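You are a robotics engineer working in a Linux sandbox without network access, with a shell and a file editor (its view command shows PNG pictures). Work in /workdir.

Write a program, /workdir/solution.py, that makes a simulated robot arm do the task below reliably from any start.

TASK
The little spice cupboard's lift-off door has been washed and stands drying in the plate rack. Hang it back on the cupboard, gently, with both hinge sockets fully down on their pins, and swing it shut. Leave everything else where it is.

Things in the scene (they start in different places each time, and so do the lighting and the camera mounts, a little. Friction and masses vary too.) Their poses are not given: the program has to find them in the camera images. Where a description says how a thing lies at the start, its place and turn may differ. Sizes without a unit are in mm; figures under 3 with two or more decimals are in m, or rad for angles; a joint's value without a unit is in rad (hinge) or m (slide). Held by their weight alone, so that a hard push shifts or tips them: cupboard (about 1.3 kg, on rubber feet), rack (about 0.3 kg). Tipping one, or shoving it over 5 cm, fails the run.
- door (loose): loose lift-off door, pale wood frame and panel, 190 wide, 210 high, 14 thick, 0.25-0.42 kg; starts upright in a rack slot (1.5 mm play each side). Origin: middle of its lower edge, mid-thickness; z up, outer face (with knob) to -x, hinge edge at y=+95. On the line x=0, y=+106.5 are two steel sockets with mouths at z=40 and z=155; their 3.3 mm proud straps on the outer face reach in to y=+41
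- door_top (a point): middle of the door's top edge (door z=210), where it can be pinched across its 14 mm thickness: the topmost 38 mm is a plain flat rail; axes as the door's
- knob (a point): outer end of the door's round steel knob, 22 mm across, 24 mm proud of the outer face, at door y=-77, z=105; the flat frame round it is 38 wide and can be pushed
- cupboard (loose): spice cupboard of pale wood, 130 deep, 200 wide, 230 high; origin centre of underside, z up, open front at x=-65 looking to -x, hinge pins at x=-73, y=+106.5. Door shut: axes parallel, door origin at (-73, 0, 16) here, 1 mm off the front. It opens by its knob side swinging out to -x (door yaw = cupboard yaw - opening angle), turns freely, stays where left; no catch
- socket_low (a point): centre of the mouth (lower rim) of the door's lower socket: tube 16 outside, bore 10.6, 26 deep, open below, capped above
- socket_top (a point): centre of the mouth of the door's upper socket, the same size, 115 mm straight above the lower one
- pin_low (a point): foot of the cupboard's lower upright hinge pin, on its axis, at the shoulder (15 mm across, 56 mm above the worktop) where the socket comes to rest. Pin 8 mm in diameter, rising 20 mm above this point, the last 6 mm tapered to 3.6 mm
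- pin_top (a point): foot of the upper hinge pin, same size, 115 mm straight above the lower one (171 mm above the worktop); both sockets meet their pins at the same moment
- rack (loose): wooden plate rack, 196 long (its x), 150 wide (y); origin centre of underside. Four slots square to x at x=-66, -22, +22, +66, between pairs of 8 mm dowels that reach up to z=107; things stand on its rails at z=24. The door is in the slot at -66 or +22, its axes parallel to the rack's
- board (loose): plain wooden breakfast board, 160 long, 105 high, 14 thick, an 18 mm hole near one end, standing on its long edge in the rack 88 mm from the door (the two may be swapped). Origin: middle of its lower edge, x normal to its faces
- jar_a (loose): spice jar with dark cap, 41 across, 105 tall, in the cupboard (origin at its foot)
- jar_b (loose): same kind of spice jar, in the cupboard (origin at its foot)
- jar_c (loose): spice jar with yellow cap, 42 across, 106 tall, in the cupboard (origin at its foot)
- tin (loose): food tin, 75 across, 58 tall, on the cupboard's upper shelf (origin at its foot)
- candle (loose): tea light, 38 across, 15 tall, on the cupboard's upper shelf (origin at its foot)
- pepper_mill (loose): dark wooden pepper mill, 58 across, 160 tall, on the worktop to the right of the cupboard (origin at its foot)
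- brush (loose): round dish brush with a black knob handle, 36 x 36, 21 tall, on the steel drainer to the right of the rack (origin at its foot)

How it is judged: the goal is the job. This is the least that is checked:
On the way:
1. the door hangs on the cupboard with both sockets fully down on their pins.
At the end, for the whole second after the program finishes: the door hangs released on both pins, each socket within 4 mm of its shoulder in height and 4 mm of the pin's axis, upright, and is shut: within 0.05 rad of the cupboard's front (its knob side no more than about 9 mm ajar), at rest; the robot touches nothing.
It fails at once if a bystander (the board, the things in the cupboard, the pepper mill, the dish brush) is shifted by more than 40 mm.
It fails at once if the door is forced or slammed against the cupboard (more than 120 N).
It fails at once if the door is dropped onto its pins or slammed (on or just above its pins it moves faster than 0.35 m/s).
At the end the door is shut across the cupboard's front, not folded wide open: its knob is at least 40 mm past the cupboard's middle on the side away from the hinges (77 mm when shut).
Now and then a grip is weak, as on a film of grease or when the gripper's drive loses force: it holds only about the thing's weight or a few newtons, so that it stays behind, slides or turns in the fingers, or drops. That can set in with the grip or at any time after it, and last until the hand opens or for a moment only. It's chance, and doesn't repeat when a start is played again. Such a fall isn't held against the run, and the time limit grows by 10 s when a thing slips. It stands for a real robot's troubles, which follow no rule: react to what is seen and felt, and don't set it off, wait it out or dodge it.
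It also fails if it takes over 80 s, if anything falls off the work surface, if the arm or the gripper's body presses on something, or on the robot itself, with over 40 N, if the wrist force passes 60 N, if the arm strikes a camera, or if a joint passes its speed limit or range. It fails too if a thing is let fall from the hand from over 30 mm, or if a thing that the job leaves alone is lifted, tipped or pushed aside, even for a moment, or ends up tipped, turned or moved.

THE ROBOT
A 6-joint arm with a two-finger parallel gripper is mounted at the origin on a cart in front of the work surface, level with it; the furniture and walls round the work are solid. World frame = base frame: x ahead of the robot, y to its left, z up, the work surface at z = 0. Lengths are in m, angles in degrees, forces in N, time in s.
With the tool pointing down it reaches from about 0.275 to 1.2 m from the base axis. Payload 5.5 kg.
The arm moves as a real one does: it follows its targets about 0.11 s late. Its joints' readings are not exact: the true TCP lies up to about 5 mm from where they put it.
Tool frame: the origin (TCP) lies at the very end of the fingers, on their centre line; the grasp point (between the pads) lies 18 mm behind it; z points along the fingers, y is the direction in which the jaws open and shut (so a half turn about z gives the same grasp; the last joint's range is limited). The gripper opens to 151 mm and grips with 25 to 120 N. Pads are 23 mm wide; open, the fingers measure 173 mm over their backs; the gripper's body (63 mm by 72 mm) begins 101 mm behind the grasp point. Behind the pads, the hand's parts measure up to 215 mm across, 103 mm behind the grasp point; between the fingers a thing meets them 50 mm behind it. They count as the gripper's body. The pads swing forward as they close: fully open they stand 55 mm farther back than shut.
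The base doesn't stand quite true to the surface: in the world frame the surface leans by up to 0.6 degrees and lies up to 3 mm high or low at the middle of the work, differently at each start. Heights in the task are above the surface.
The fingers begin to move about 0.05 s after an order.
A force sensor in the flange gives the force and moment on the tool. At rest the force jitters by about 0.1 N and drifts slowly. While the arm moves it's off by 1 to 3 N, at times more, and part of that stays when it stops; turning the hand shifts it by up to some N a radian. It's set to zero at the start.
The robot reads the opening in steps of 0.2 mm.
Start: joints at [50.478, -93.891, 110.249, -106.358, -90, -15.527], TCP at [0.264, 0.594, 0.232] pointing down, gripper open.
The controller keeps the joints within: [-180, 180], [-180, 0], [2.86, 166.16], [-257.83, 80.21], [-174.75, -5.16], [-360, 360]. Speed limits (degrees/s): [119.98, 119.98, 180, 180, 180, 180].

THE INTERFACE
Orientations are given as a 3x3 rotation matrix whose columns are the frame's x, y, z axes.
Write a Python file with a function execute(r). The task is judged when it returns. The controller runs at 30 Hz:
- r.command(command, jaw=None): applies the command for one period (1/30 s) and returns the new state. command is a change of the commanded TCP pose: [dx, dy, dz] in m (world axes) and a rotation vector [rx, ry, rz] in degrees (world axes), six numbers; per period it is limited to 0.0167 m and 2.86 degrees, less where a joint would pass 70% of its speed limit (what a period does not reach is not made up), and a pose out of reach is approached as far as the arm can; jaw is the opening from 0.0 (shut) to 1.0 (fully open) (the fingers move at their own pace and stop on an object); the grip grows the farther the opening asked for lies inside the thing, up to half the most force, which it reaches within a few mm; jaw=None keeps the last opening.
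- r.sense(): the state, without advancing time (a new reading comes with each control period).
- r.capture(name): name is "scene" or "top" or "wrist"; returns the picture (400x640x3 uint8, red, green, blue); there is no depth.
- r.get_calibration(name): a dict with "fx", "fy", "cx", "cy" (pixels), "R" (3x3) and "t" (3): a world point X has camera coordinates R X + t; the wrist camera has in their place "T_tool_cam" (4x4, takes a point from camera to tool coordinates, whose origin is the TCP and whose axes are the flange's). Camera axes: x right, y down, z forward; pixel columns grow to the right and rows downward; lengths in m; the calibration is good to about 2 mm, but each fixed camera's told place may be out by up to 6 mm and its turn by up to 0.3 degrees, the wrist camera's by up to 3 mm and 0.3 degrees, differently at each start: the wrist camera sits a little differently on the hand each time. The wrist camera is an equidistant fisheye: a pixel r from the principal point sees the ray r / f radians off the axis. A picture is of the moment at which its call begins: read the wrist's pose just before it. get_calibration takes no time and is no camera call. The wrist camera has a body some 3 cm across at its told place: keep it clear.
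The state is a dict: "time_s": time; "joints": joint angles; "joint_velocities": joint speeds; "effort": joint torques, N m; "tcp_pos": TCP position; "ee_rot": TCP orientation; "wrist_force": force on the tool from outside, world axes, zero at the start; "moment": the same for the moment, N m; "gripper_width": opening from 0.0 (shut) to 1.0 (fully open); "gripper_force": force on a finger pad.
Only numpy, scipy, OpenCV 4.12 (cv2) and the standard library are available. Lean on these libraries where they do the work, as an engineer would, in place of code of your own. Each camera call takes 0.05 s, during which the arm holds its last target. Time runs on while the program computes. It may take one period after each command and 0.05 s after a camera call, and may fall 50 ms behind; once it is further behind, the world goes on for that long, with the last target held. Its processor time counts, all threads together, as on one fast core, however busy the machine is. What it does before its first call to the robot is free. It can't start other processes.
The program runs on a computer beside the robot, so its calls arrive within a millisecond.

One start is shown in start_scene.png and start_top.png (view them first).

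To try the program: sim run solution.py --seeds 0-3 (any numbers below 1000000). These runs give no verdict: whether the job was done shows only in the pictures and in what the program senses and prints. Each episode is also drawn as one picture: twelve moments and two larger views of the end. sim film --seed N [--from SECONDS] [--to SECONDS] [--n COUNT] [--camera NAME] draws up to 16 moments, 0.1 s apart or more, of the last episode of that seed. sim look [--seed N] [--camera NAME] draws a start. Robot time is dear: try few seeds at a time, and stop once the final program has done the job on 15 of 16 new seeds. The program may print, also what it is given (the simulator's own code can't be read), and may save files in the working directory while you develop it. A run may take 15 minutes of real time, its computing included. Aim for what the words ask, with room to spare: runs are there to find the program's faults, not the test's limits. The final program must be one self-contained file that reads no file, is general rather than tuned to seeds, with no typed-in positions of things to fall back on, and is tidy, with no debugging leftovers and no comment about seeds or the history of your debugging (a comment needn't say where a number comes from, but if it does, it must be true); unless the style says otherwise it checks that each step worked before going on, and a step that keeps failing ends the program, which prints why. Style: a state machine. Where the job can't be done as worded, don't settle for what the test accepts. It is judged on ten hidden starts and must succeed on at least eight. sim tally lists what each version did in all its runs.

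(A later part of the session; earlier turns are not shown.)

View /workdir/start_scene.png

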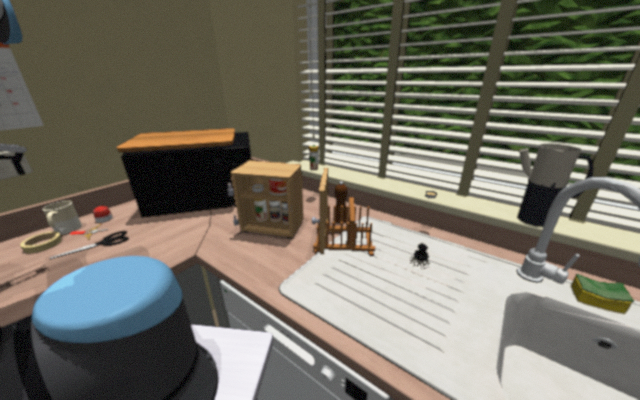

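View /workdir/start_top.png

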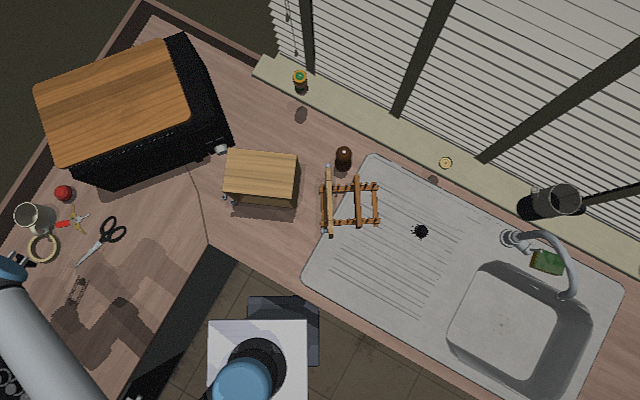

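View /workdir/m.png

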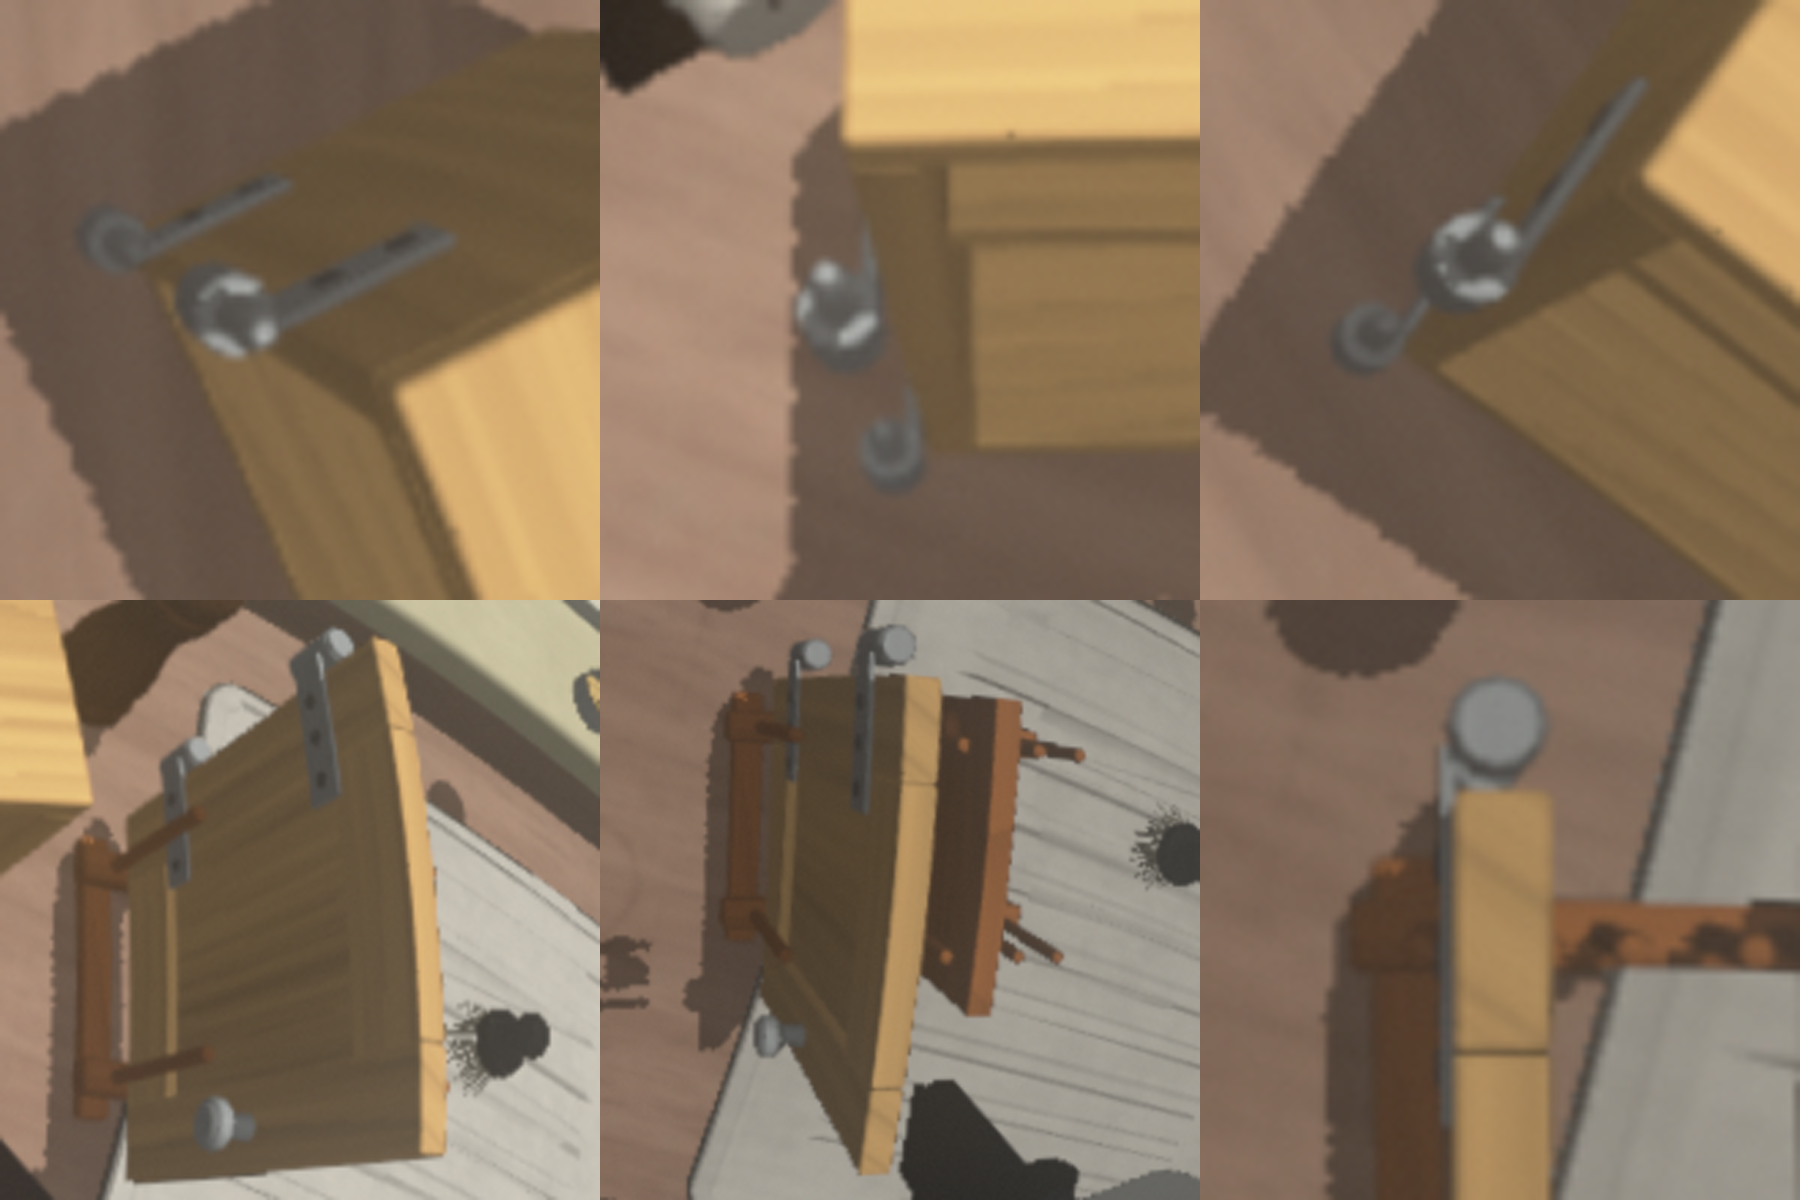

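```bash
cd /workdir; sim look --seed 9 --camera scene;  for s in $(seq 18 53); do sim look --seed $s --camera top >/dev/null; done; ls pics | wc -l; python3 -c "
import cv2,numpy as np
a=cv2.imread('pics/look_12.png')[120:280,200:440]; b=cv2.imread('pics/look_21.png')[130:290,200:440]
cv2.imwrite('m.png',np.hstack([cv2.resize(i,None,fx=4,fy=4,interpolation=cv2.INTER_CUBIC) for i in (a,b)]))
c=[cv2.resize(cv2.imread(f'pics/look_{i}.png')[110:290,190:430],None,fx=1.33,fy=1.33,interpolation=cv2.INTER_CUBIC) for i in range(22,58)]
cv2.imwrite('m2.png',np.vstack([np.hstack(c[i:i+6]) for i in range(0,36,6)]))
"
```

View /workdir/m.png

View /workdir/m2.png

```text
picture: /workdir/pics/look_21.png
60
```

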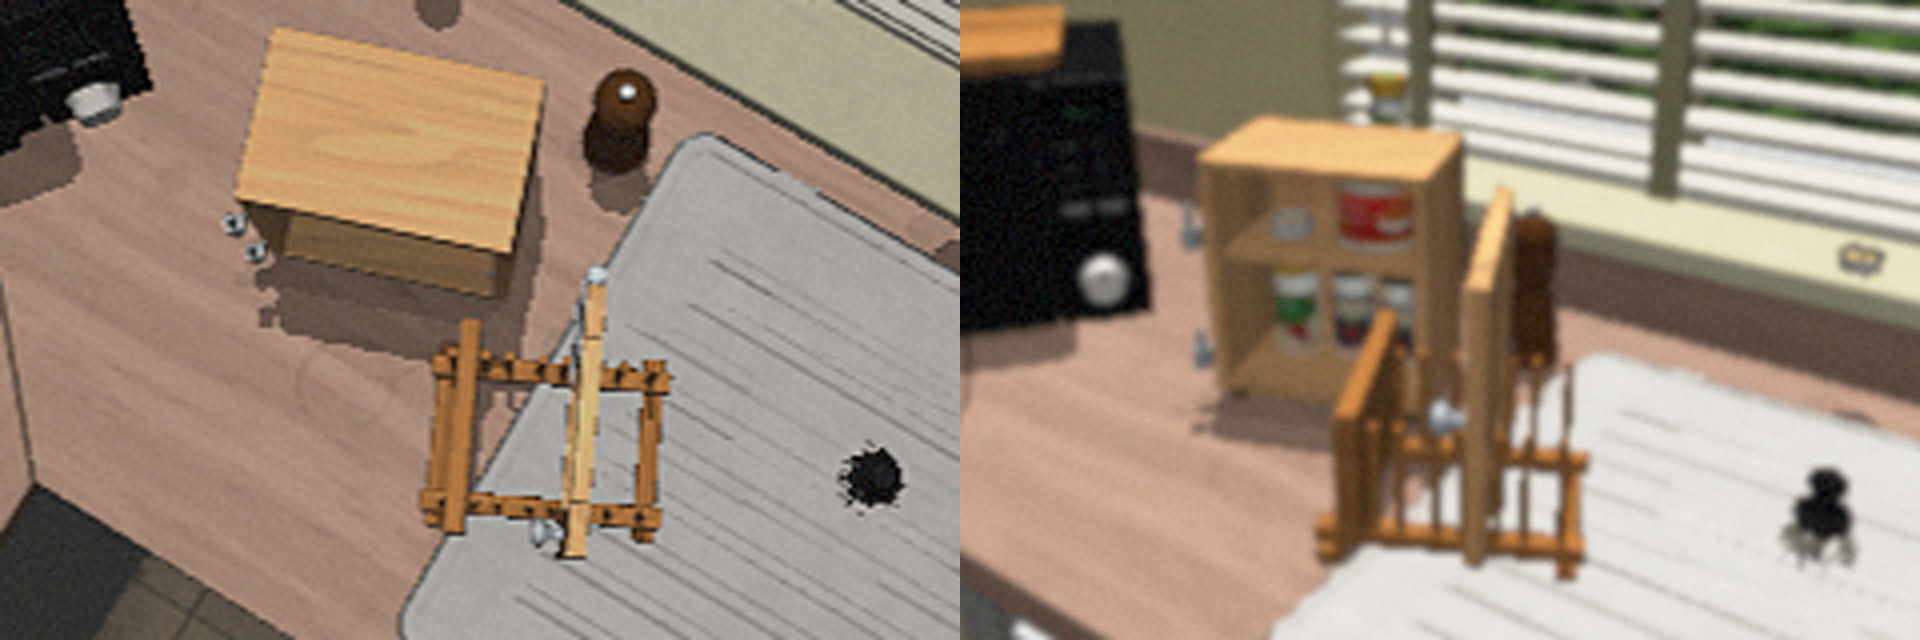

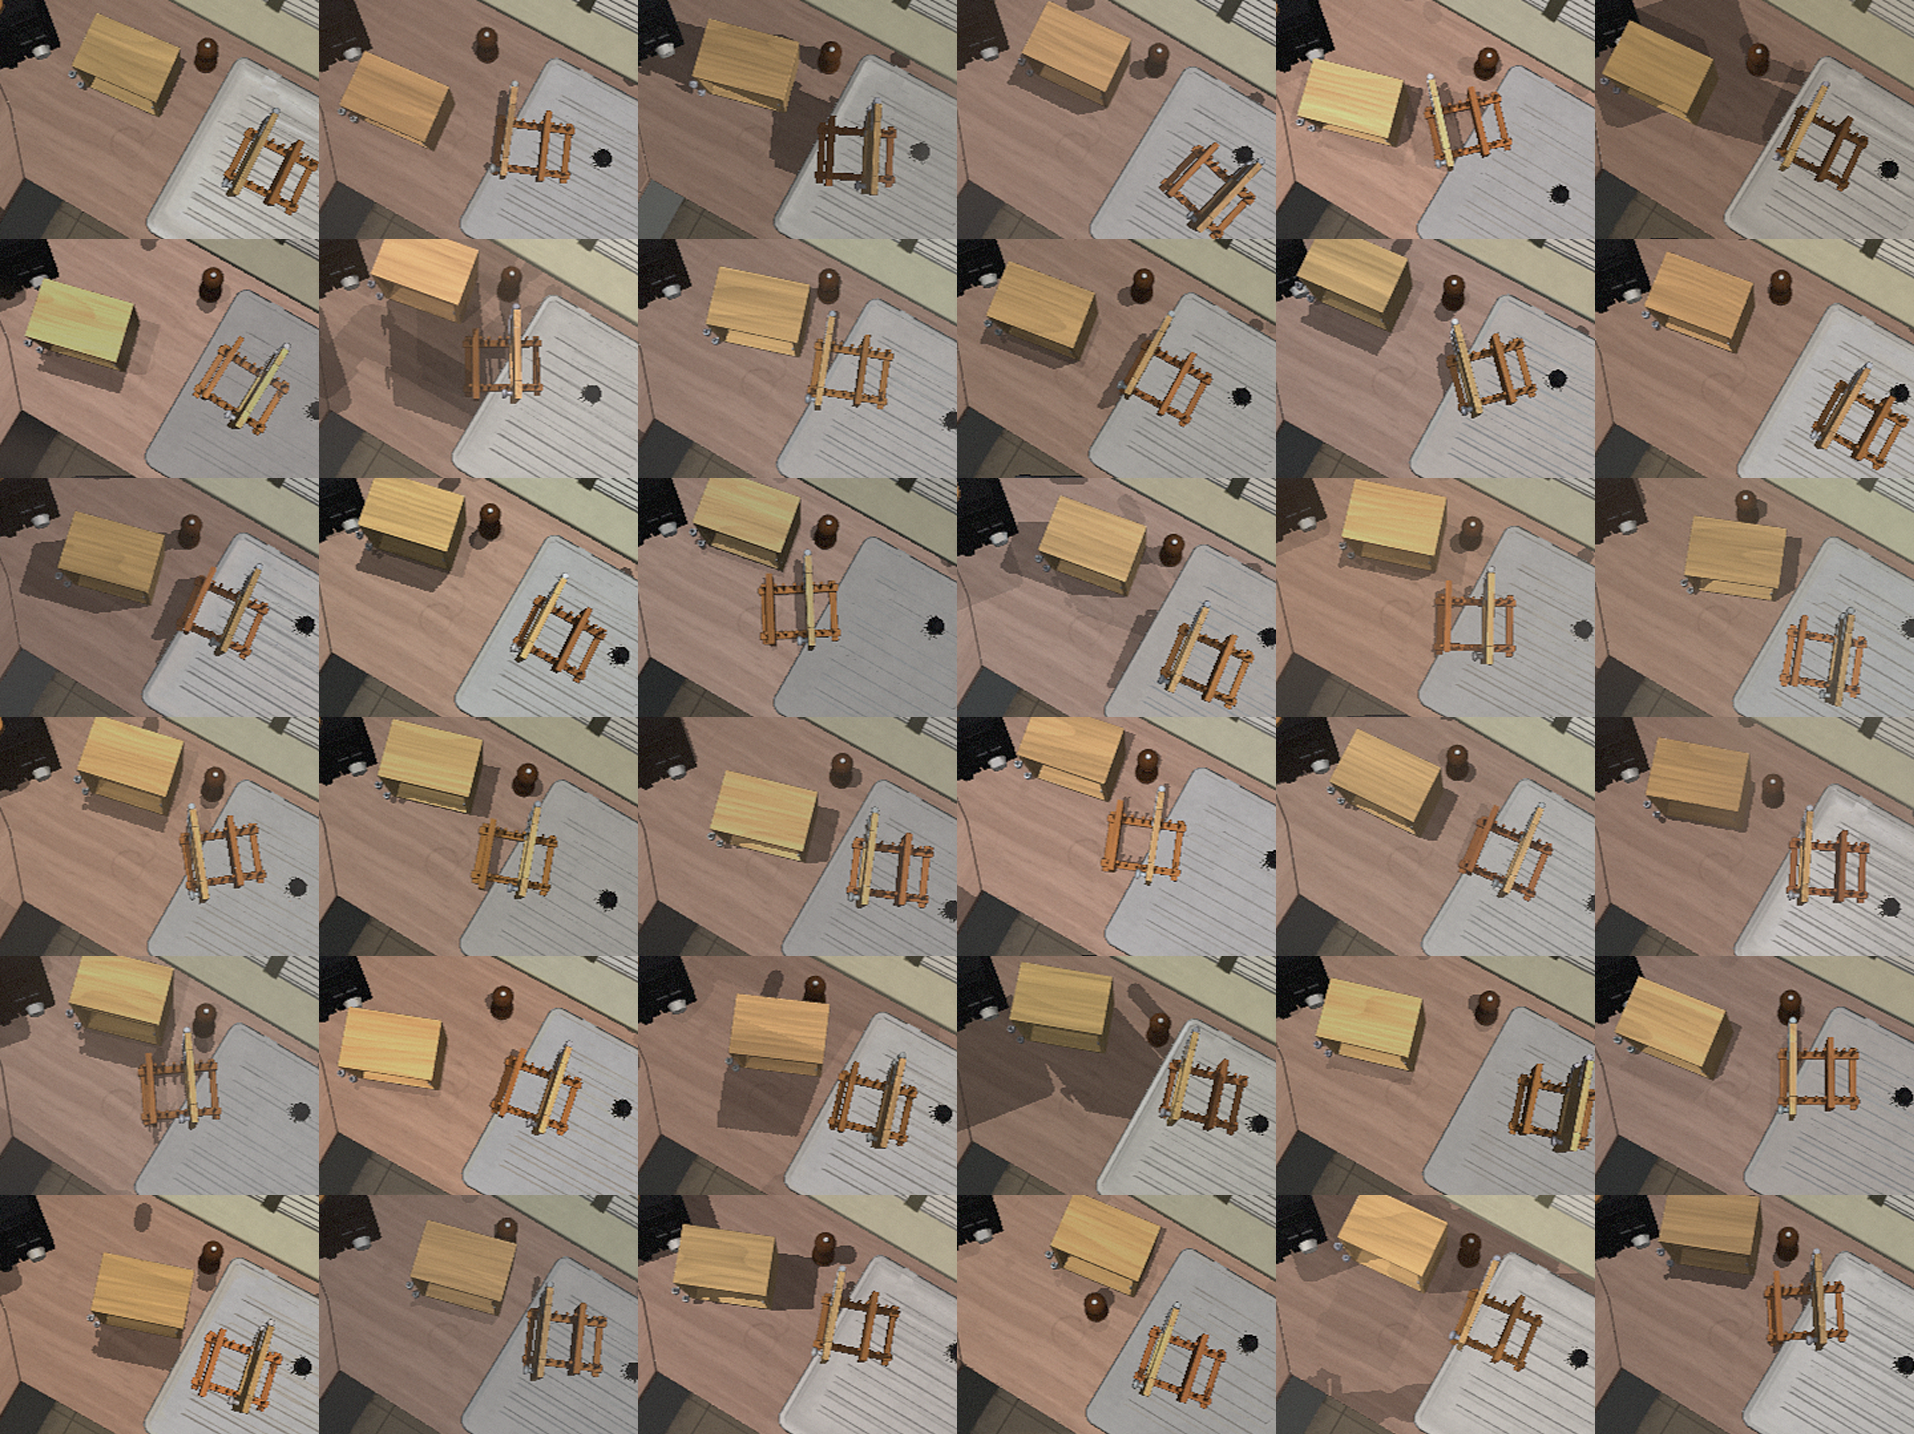

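```bash
cd /workdir; cat > dev/fit.py <<'E'
import itertools
import numpy as np, cv2
from scipy.ndimage import maximum_filter1d, gaussian_filter1d
from scipy.spatial.transform import Rotation as Rot
MM=1e-3
def pose(xyz=(0,0,0), yaw=0.0):
    T=np.eye(4); T[:3,:3]=Rot.from_euler('z',yaw).as_matrix(); T[:3,3]=xyz; return T
def apply(T,p): return np.asarray(p)@T[:3,:3].T+T[:3,3]
inv=np.linalg.inv
def nudge(T,d,c):
    D=np.eye(4); D[:3,:3]=Rot.from_rotvec(d[3:]).as_matrix(); D[:3,3]=d[:3]+c-D[:3,:3]@c
    return T@D
def box_edges(lo,hi,step=6*MM):
    rows=[]
    for k in range(3):
        i,j=(k+1)%3,(k+2)%3
        n=max(4,int((hi[k]-lo[k])/step))
        for si,sj in itertools.product((-1,1),repeat=2):
            for u in np.linspace(lo[k]+2.5*MM,hi[k]-2.5*MM,n):
                p=np.empty(3); p[k]=u; p[i]=hi[i] if si>0 else lo[i]; p[j]=hi[j] if sj>0 else lo[j]
                rows.append([p,np.eye(3)[k],si*np.eye(3)[i],sj*np.eye(3)[j]])
    return np.array(rows)
def rim_edges(c,r,n=24):
    a=np.arange(n)*2*np.pi/n; o=np.stack([np.cos(a),np.sin(a),0*a],1); z=np.tile([0,0,1.],(n,1))
    return np.stack([c+r*o,np.cross(z,o),z,o],1)
def hits_box(eye,pts,lo,hi):
    d=pts-eye; d=np.where(abs(d)<1e-9,1e-9,d)
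    a,b=(lo-eye)/d,(hi-eye)/d
    return np.minimum(a,b).max(-1)<np.minimum(np.maximum(a,b).min(-1),1.0)
class Model:
    def __init__(s,edges,solids,centre): s.edges,s.solids,s.centre=np.concatenate(edges),solids,np.array(centre)
def mm(*v): return np.array(v)*MM
CB=(mm(-65,-100,2),mm(65,100,230)); DB=(mm(-7,-95,0),mm(7,95,210))
def shrink(b,e=.5*MM): return (b[0]+e,b[1]-e)
CUP=Model([box_edges(*CB)],[shrink(CB)],mm(0,0,200))
DOOR=Model([box_edges(*DB),rim_edges(mm(0,106.5,69),8*MM),rim_edges(mm(0,106.5,184),8*MM)],[shrink(DB),(mm(-7,99.5,155),mm(7,113.5,183)),],mm(0,0,180))
OPP=np.array([[.13,.13,.13],[0,1,-1],[1,-1,0]],np.float32)
class View:
    def __init__(s,img,cal,state):
        s.img=img; s.cal=cal; s.tool=np.eye(4); s.tool[:3,:3]=state['ee_rot']; s.tool[:3,3]=state['tcp_pos']
        s.cam=s.tool@cal['T_tool_cam']; s.f=img.astype(np.float32); s.width=state['gripper_width']*.151
    def project(s,P):
        q=(P-s.cam[:3,3])@s.cam[:3,:3]; r=np.hypot(q[...,0],q[...,1])+1e-12; k=np.arctan2(r,q[...,2])/r; c=s.cal
        return np.stack([c['fx']*k*q[...,0]+c['cx'],c['fy']*k*q[...,1]+c['cy']],-1)
    def sample(s,im,uv): return cv2.remap(im,uv.astype(np.float32),None,cv2.INTER_LINEAR,borderMode=cv2.BORDER_REPLICATE)
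    def hidden(s,P,blockers):
        uv=s.project(P)
        h=(uv<3).any(-1)|(uv>[636,396]).any(-1)|((uv[...,1]>(200 if s.width<.1 else 235))&(abs(uv[...,0]-320)<(120 if s.width<.1 else 250)))
        for m,T in blockers:
            Ti=inv(T)
            for b in m.solids: h|=hits_box(apply(Ti,s.cam[:3,3]),apply(Ti,P),*b)
        return h
    def edges(s,m,T,others,reach):
        e=m.edges; eye=apply(inv(T),s.cam[:3,3]); ray=eye-e[:,0]; ray/=np.linalg.norm(ray,axis=1,keepdims=True)
        f=np.einsum('nkj,nj->nk',e[:,2:],ray)
        e=e[(f.max(1)>0.03)&~s.hidden(apply(T,e[:,0]),[(m,T)]+others)]
        uv=s.project(apply(T,e[:,0])); t=s.project(apply(T,e[:,0]+1e-4*e[:,1]))-uv; t/=np.linalg.norm(t,axis=1,keepdims=True)+1e-12
        n=t[:,::-1]*[1,-1]
        J=np.stack([((s.project(apply(nudge(T,1e-5*d,m.centre),e[:,0]))-uv)*n).sum(1)/1e-5 for d in np.eye(6)],1)
        o=np.arange(-reach-2,reach+2.01,.5)
        prof=sum(s.sample(s.f,(uv+k*t)[:,None]+o[:,None]*n[:,None]) for k in(-1,0,1))/3
        g=np.linalg.norm(gaussian_filter1d(prof@OPP.T,1.2,axis=1,order=1),axis=2)*2
        return e,uv,n,J,o,g,prof.mean(2)
def search(v,m,T,others,span,turn):
    e,uv,n,J,o,g,lum=v.edges(m,T,others,36)
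    g=np.minimum(maximum_filter1d(g/(lum+20),5,axis=1),.09)
    ax=np.arange(-span,span+1e-6,2*MM); ay=np.radians(np.arange(-turn,turn+.1,1.))
    c=np.array(list(itertools.product(ax,ax,[0],[0],[0],ay)))
    idx=np.clip(np.rint((c@J.T-o[0])*2).astype(int),0,len(o)-1)
    sc=g[np.arange(len(g)),idx].mean(1)
    return nudge(T,c[sc.argmax()],m.centre)
def refine(views,m,T,others,sig,reaches=(6,4,3,2,2),dbg=None):
    T0=T
    for reach in reaches:
        Js,rs,ws,tot=[],[],[],0
        if dbg is not None: dbg.clear()
        for v in views:
            e,uv,n,J,o,g,lum=v.edges(m,T,others,reach)
            pk=np.zeros_like(g); pk[:,1:-1]=g[:,1:-1]*((g[:,1:-1]>=g[:,:-2])&(g[:,1:-1]>g[:,2:]))
            pk*=(abs(o)<=reach)*np.exp(-.5*(o/reach)**2)
            k=np.clip(pk.argmax(1),1,len(o)-2); i=np.arange(len(k)); a,b,c=g[i,k-1],g[i,k],g[i,k+1]
            r=o[k]+.25*(a-c)/np.minimum(a-2*b+c,-1e-6); w=np.clip((pk[i,k]-2)/4,0,1)
            Js.append(J);rs.append(np.where(w>0,r,0));ws.append(w)
            if dbg is not None: dbg.append((e,uv,n,r,w))
        J,r,w=map(np.concatenate,(Js,rs,ws))
        D=inv(T)@T0; back=np.r_[apply(D,m.centre)-m.centre,Rot.from_matrix(D[:3,:3]).as_rotvec()]
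        d=np.zeros(6); P=np.diag(1/sig**2)
        for _ in range(5):
            W=w/(1+((r-J@d)/(reach/5))**2)
            H=J.T@(W[:,None]*J)+P; d=np.linalg.solve(H,J.T@(W*r)+P@back)
        T=nudge(T,d,m.centre)
    res=r-J@d
    return T,np.mean((w>0)&(abs(res)<.8)),np.sqrt(np.diag(inv(H)))
def draw(v,dbg,z=3):
    im=cv2.resize(v.img[...,::-1],None,fx=z,fy=z,interpolation=cv2.INTER_CUBIC).copy()
    for e,uv,n,r,w in dbg:
        for p,nn,rr,ww in zip(uv,n,r,w):
            q=(p+.5)*z-.5
            cv2.circle(im,tuple(np.rint(q*16).astype(int)),20,(0,255,0) if ww>0 and abs(rr)<.8 else (0,0,255),-1,cv2.LINE_AA,4)
    return im
def show(T): return np.r_[T[:3,3]*1e3,Rot.from_matrix(T[:3,:3]).as_euler('ZYX',degrees=True)].round(2)
E
cat > dev/t2.py <<'E'
import sys; sys.path.insert(0,'dev')
from fit import *; import pickle,glob,time
np.set_printoptions(suppress=True,precision=2,linewidth=170)
sig=np.r_[.01,.01,.005,.02,.02,.05]
for fi,f in enumerate(sorted(glob.glob('data/p1*'))):
    D=pickle.load(open(f,'rb')); V={t:View(im,D['cal']['wrist'],s) for t,n,s,im in D['views'] if n=='wrist'}
    C0=pose([*D['cup'][1:3],0],D['cup'][3]); D0=pose([*D['door'][1:3],.024],D['door'][3]); print(show(C0),show(D0))
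    ims=[]
    for t,m,T0 in [(t,CUP,C0) for t in('c0','c1','c2','d0','d1')]+[(t,DOOR,D0) for t in('c1','d0','d1')]:
        t0=time.time(); T=search(V[t],m,T0,[],.02,4); dbg=[]; T,q,sd=refine([V[t]],m,T,[],sig,dbg=dbg)
        print(t,show(T),apply(T,mm(-73,106.5,171) if m is CUP else mm(0,0,210))*1e3,round(q,2),np.r_[sd[:3]*1e3,np.degrees(sd[3:])],round(time.time()-t0,2))
        ims.append(draw(V[t],dbg))
    cv2.imwrite(f'f{fi}.png',np.vstack([np.hstack([ims[0][:900,900:1800],ims[1][:900,700:1600]]),np.hstack([ims[6][:900,900:1800],ims[7][:900,500:1400]])]))
E
python3 dev/t2.py
```

View /workdir/f0.png

```text
[625. -15.   0.  -9.   0.   0.] [ 514. -237.   24. -106.    0.    0.]
c0 [633.15 -29.61  -2.02  -7.95  -0.03  -0.6 ] [575.74  87.74 167.82] 0.76 [0.37 0.25 0.73 0.11 0.11 0.16] 0.03
c1 [630.78 -25.58  -1.27  -8.1    0.27  -0.41] [574.49  91.24 169.31] 0.81 [0.22 0.17 0.38 0.15 0.12 0.14] 0.02
c2 [633.2  -31.33  -2.61  -8.44  -0.16  -1.24] [576.7   88.44 165.84] 0.76 [0.25 0.31 0.52 0.17 0.09 0.14] 0.03
d0 [628.88 -24.49  -2.43  -8.03   0.54  -0.28] [573.17  91.76 168.72] 0.97 [0.13 0.15 0.39 0.08 0.17 0.12] 0.02
d1 [628.59 -22.88  -3.17  -8.07   0.51  -0.04] [572.79  92.71 168.4 ] 0.97 [0.13 0.26 0.41 0.1  0.14 0.12] 0.02
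c1 [ 514.64 -251.03   23.47 -105.66   -0.38   -0.2 ] [ 515.71 -249.87  233.47] 0.86 [1.09 0.46 1.09 0.22 0.18 0.27] 0.02
d0 [ 513.54 -249.79   22.04 -105.5    -0.35   -0.41] [ 515.34 -248.95  232.03] 0.83 [0.71 0.25 2.02 0.17 0.19 0.19] 0.02
d1 [ 513.16 -246.08   22.17 -105.68    0.28   -0.62] [ 515.06 -247.69  232.15] 0.9 [0.37 0.38 3.62 0.55 0.3  0.26] 0.01
[556.  12.   0. -24.   0.   0.] [ 412. -315.   24. -120.    0.    0.]
c0 [558.43  -0.94   0.31 -24.21  -0.79  -0.17] [533.6  127.56 169.97] 0.85 [0.36 0.25 0.75 0.1  0.11 0.14] 0.02
c1 [554.73   3.62  -0.12 -24.67  -0.45  -0.02] [531.65 131.47 170.28] 0.8 [0.21 0.17 0.37 0.16 0.12 0.14] 0.02
c2 [557.57  -0.42   0.32 -24.52  -0.97  -0.08] [532.84 128.18 169.9 ] 0.78 [0.22 0.33 0.49 0.18 0.09 0.12] 0.02
d0 [551.34   6.04  -2.35 -24.5    0.05   0.06] [529.15 133.   168.82] 0.89 [0.19 0.43 0.66 0.14 0.09 0.13] 0.02
d1 [551.17   6.65  -3.66 -24.5    0.09   0.03] [529.13 133.63 167.52] 0.82 [0.22 0.57 0.55 0.16 0.09 0.13] 0.02
c1 [ 400.77 -318.84   25.04 -119.28    0.08    0.48] [ 399.08 -318.23  235.04] 0.77 [1.4  0.55 0.98 0.19 0.23 0.34] 0.02
d0 [ 400.61 -323.44   22.19 -119.5    -0.24    0.12] [ 400.67 -322.44  232.19] 0.83 [0.79 0.23 2.17 0.17 0.17 0.17] 0.02
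d1 [ 394.15 -320.63   24.08 -119.67   -0.54   -1.68] [ 400.46 -321.96  233.98] 0.81 [0.5  0.35 3.95 0.4  0.44 0.32] 0.01
```

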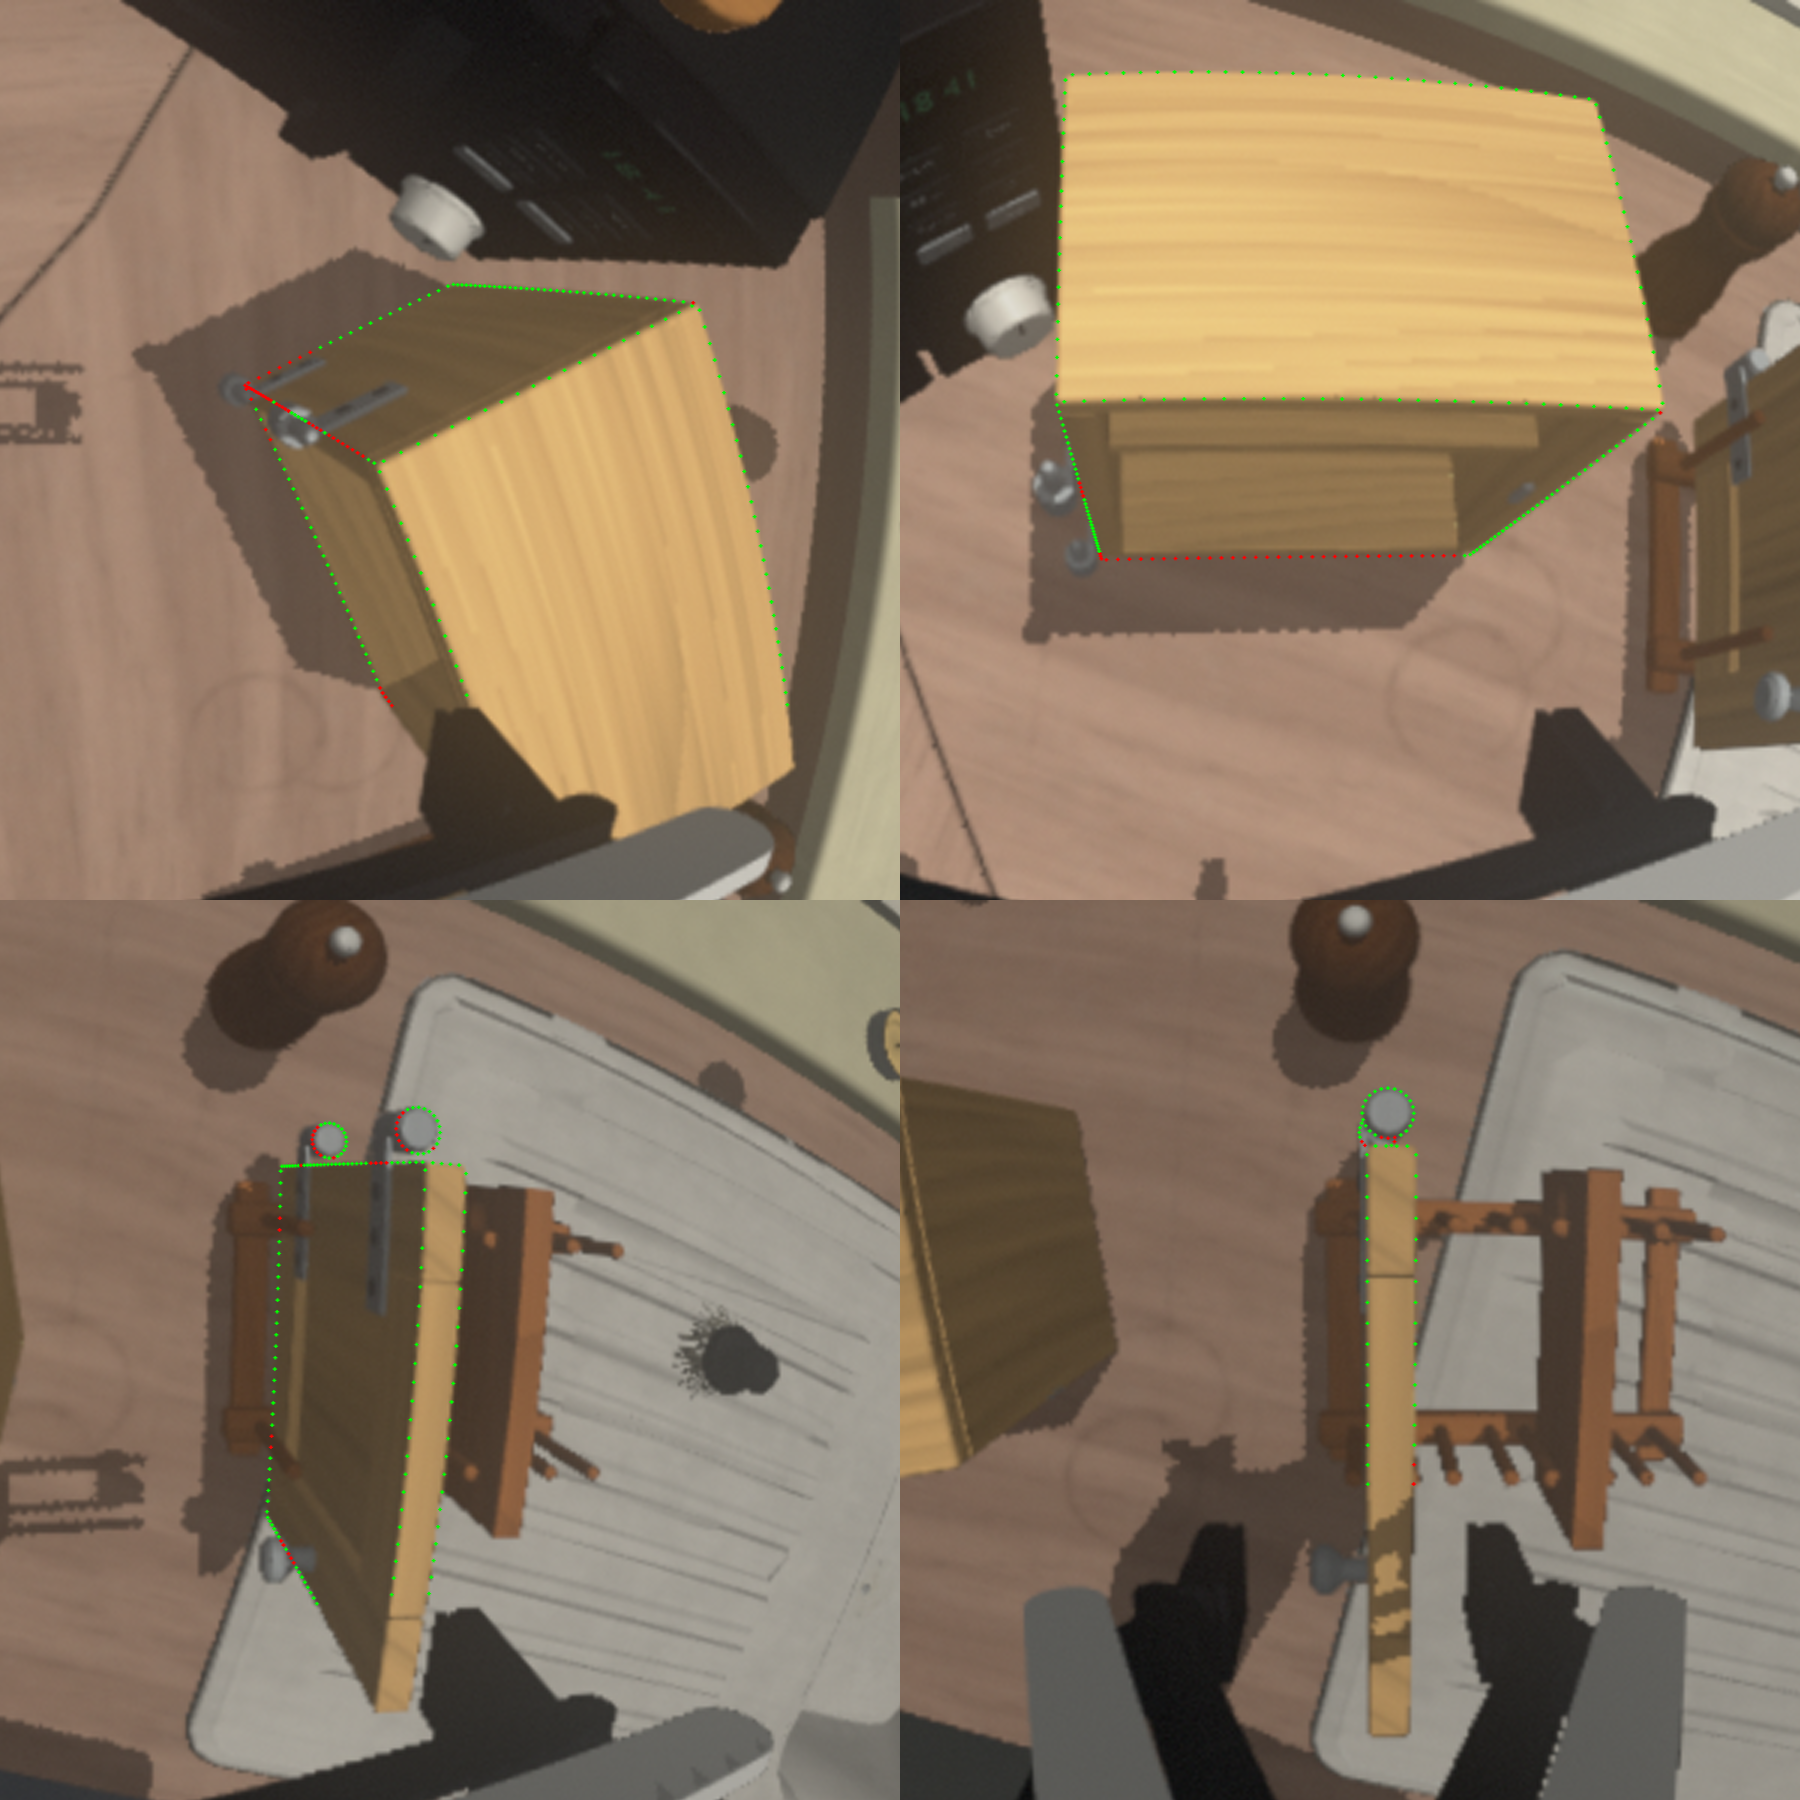

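```bash
cd /workdir; cat > dev/t3.py <<'E'
import sys; sys.path.insert(0,'dev')
from fit import *; import pickle,glob,time
from scipy.optimize import least_squares
np.set_printoptions(suppress=True,precision=2,linewidth=170)
sig=np.r_[.01,.01,.005,.02,.02,.05]
for fi,f in enumerate(sorted(glob.glob('data/p1*'))):
    D=pickle.load(open(f,'rb')); V={t:View(im,D['cal']['wrist'],s) for t,n,s,im in D['views'] if n=='wrist'}
    print(D['cal']['wrist'])
    C0=pose([*D['cup'][1:3],0],D['cup'][3]); D0=pose([*D['door'][1:3],.024],D['door'][3])
    obs=[];Ts={}
    for t,m,T0 in [(t,CUP,C0) for t in('c0','c1','c2','d0','d1')]+[(t,DOOR,D0) for t in('c1','d0','d1')]:
        T=search(V[t],m,T0,[],.02,4); dbg=[]; T,q,sd=refine([V[t]],m,T,[],sig,reaches=(6,4,3,3),dbg=dbg)
        e,uv,n,r,w=dbg[0]; k=w>.5; obs.append((t,m,e[k],(uv+n*r[:,None])[k],n[k])); Ts[m]=T
    Tc=D['cal']['wrist']['T_tool_cam']; cal0=dict(D['cal']['wrist'])
    def res(x,free,sep=False):
        out=[]
        for t,m,e,uv,n in obs:
            v=V[t]; v.cam=v.tool@nudge(Tc,x[12:18]*1e-3,np.zeros(3)); v.cal=dict(cal0,fx=cal0['fx']*(1+x[18]*1e-3*free),fy=cal0['fy']*(1+x[18]*1e-3*free))
            p=e[:,0].copy()
            if m is CUP:
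                top=p[:,2]>.2295; bot=p[:,2]<.0025
                p[:,0]-=np.sign(p[:,0])*(abs(p[:,0])>.0649)*np.where(top,x[19],x[20])*1e-3
                p[:,1]-=np.sign(p[:,1])*(abs(p[:,1])>.0999)*np.where(top,x[21],x[22])*1e-3
                p[:,2]+=bot*x[23]*1e-3
            else:
                cap=p[:,1]>.096
                p[:,2]+=cap*x[24]*1e-3
                p[:,0]-=np.sign(p[:,0])*(abs(p[:,0])>.0069)*~cap*x[25]*1e-3
                p[:,1]-=np.sign(p[:,1])*(abs(p[:,1])>.0949)*~cap*x[26]*1e-3
                p-=cap[:,None]*e[:,3]*x[27]*1e-3
            T=nudge(Ts[m],(x[:6] if m is CUP else x[6:12])*1e-3,m.centre)
            out.append(((v.project(apply(T,p))-uv)*n).sum(1))
        if sep: return out
        return np.r_[np.concatenate(out),x[12:15]/6,x[15:18]/10,x[18:]/30]
    for free in(0,1):
        s=least_squares(res,np.zeros(28),args=(free,),loss='cauchy',f_scale=.4)
        print('cam',s.x[12:18],'f',s.x[18],'cup',s.x[19:24],'door',s.x[24:],[round(float(np.median(abs(o))),2) for o in res(s.x,free,True)],s.cost)
        print(show(nudge(Ts[CUP],s.x[:6]*1e-3,CUP.centre)),show(nudge(Ts[DOOR],s.x[6:12]*1e-3,DOOR.centre)))
    for (t,m,e,uv,n),o in zip(obs,res(s.x,1,True)):
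        if m is not CUP: continue
        g={}
        v=V[t]; T=Ts[m]
        for ee,oo,nn in zip(e,o,n):
            b=ee[2]+ee[3]; g.setdefault(tuple(b.astype(int).tolist()),[]).append(oo*np.sign((v.project(apply(T,ee[0]+1e-3*b))-v.project(apply(T,ee[0])))@nn))
        print(t,{k:round(float(np.median(x)),2) for k,x in g.items()})
E
python3 dev/t3.py
```

```text
{'fx': 327.41941067963563, 'fy': 327.41941067963563, 'cx': 318.4001915076603, 'cy': 203.2754483483557, 'T_tool_cam': array([[ 0.  , -0.94, -0.34,  0.09],
       [ 1.  ,  0.  ,  0.  , -0.  ],
       [-0.  , -0.34,  0.94, -0.22],
       [ 0.  ,  0.  ,  0.  ,  1.  ]])}
cam [ 2.85 -2.82 -0.47 -1.44 -6.62  3.64] f -1.237927040169777e-19 cup [ 0.26  0.73 -0.12 -0.04 12.69] door [0.15 0.19 0.29 0.7 ] [0.18, 0.23, 0.23, 0.12, 0.14, 0.11, 0.18, 0.28] 59.65686864279716
[631.44 -26.04  -1.32  -8.34   0.6   -0.15] [ 515.52 -249.57   23.76 -105.88   -0.2    -0.42]
cam [ 2.87 -2.75 -0.23 -1.28 -6.67  3.6 ] f -0.5764310922252255 cup [ 0.26  0.73 -0.12 -0.04 12.57] door [0.17 0.2  0.29 0.72] [0.19, 0.22, 0.23, 0.12, 0.15, 0.11, 0.18, 0.27] 59.6292074603643
[631.49 -26.03  -1.29  -8.34   0.58  -0.14] [ 515.55 -249.61   23.8  -105.88   -0.21   -0.4 ]
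c0 {(0, 1, -1): -0.02, (0, 1, 1): -0.05, (-1, 0, -1): -0.19, (-1, 0, 1): 0.02, (1, 0, 1): 0.05, (-1, -1, 0): -0.28, (-1, 1, 0): 1.54, (1, 1, 0): 0.2}
c1 {(0, -1, 1): 0.1, (0, 1, 1): -0.2, (-1, 0, -1): 0.12, (-1, 0, 1): -0.17, (1, 0, 1): -0.39, (-1, -1, 0): 0.03, (-1, 1, 0): -0.26}
c2 {(0, -1, 1): 0.08, (0, 1, -1): 2.41, (0, 1, 1): 0.74, (-1, 0, -1): 0.27, (-1, 0, 1): 0.22, (1, 0, 1): -0.09, (-1, -1, 0): -0.14, (-1, 1, 0): 1.87}
d0 {(0, -1, -1): -0.06, (0, -1, 1): 0.14, (0, 1, 1): 0.14, (-1, 0, 1): 0.03, (1, 0, 1): 0.04, (-1, -1, 0): 0.13, (1, -1, 0): 0.11}
d1 {(0, -1, -1): -1.07, (0, -1, 1): -0.18, (0, 1, 1): -0.12, (-1, 0, 1): 0.0, (1, 0, 1): -0.05, (-1, -1, 0): -0.24, (1, -1, 0): -0.0}
{'fx': 327.41941067963563, 'fy': 327.41941067963563, 'cx': 318.4001915076603, 'cy': 203.2754483483557, 'T_tool_cam': array([[ 0.  , -0.94, -0.34,  0.09],
       [ 1.  ,  0.  ,  0.  , -0.  ],
       [-0.  , -0.34,  0.94, -0.22],
       [ 0.  ,  0.  ,  0.  ,  1.  ]])}
cam [ 1.03 -4.33 -1.56 -3.63 -8.32  2.02] f 5.500820391208546e-18 cup [ 0.2   0.08 -0.23 -0.05 15.99] door [-1.74  0.24  0.16 -0.13] [0.22, 0.24, 0.14, 0.15, 0.13, 0.23, 0.26, 0.45] 80.97109720300648
[556.91   5.11   0.38 -24.59   0.     0.22] [ 404.54 -321.66   21.   -119.88    0.34    0.01]
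cam [ 1.2  -3.95 -0.08 -2.63 -8.5   1.97] f -2.9396118189444547 cup [ 0.17  0.03 -0.25 -0.02 16.31] door [-1.67  0.24  0.18 -0.07] [0.21, 0.24, 0.13, 0.14, 0.15, 0.23, 0.22, 0.3] 79.5716644392549
[557.15   5.08   0.34 -24.59  -0.09   0.28] [ 404.59 -321.87   21.44 -119.92    0.27    0.11]
c0 {(0, 1, -1): -0.86, (0, 1, 1): -0.13, (-1, 0, -1): -0.07, (-1, 0, 1): 0.0, (1, 0, 1): 0.01, (-1, -1, 0): 1.32, (-1, 1, 0): -0.02, (1, 1, 0): 0.29}
c1 {(0, -1, 1): 0.14, (0, 1, 1): -0.03, (-1, 0, -1): 0.08, (-1, 0, 1): -0.26, (1, 0, 1): -0.28, (-1, -1, 0): 0.01, (-1, 1, 0): -0.36}
c2 {(0, -1, 1): 0.0, (0, 1, -1): -0.2, (0, 1, 1): 0.94, (-1, 0, -1): 0.18, (-1, 0, 1): 0.04, (1, 0, 1): -0.07, (-1, -1, 0): 0.04, (-1, 1, 0): 0.62}
d0 {(0, -1, -1): -1.28, (0, -1, 1): 0.03, (0, 1, 1): 0.02, (1, 0, -1): -0.05, (1, 0, 1): 0.18, (-1, -1, 0): -0.05, (1, 1, 0): 0.15}
d1 {(0, -1, -1): -1.76, (0, -1, 1): -0.05, (0, 1, 1): -0.25, (1, 0, -1): -0.04, (-1, 0, 1): 0.18, (1, 0, 1): 0.01, (-1, -1, 0): -0.1, (1, -1, 0): -1.57, (1, 1, 0): 0.09}
```

```bash
cd /workdir; cat > dev/t4.py <<'E'
import sys; sys.path.insert(0,'dev')
from fit import *; import pickle,glob
D=pickle.load(open(sorted(glob.glob('data/p1*'))[0],'rb'))
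def ray(c,u,v): return -c['R'].T@c['t'], c['R'].T@np.array([(u-c['cx'])/c['fx'],(v-c['cy'])/c['fy'],1])
def atz(c,u,v,z): o,d=ray(c,u,v); return o+d*(z-o[2])/d[2]
ims=[]
for n,box in(('top',(0,0,260,200)),('scene',(90,80,350,280))):
    im=[v[3] for v in D['views'] if v[1]==n][0]; im=(255*(im/255.)**.55).astype('u1')
    ims.append(cv2.resize(im[box[1]:box[3],box[0]:box[2],::-1],None,fx=3.5,fy=3.5,interpolation=cv2.INTER_CUBIC))
cv2.imwrite('m.png',np.hstack(ims))
E
python3 dev/t4.py
```

View /workdir/m.png

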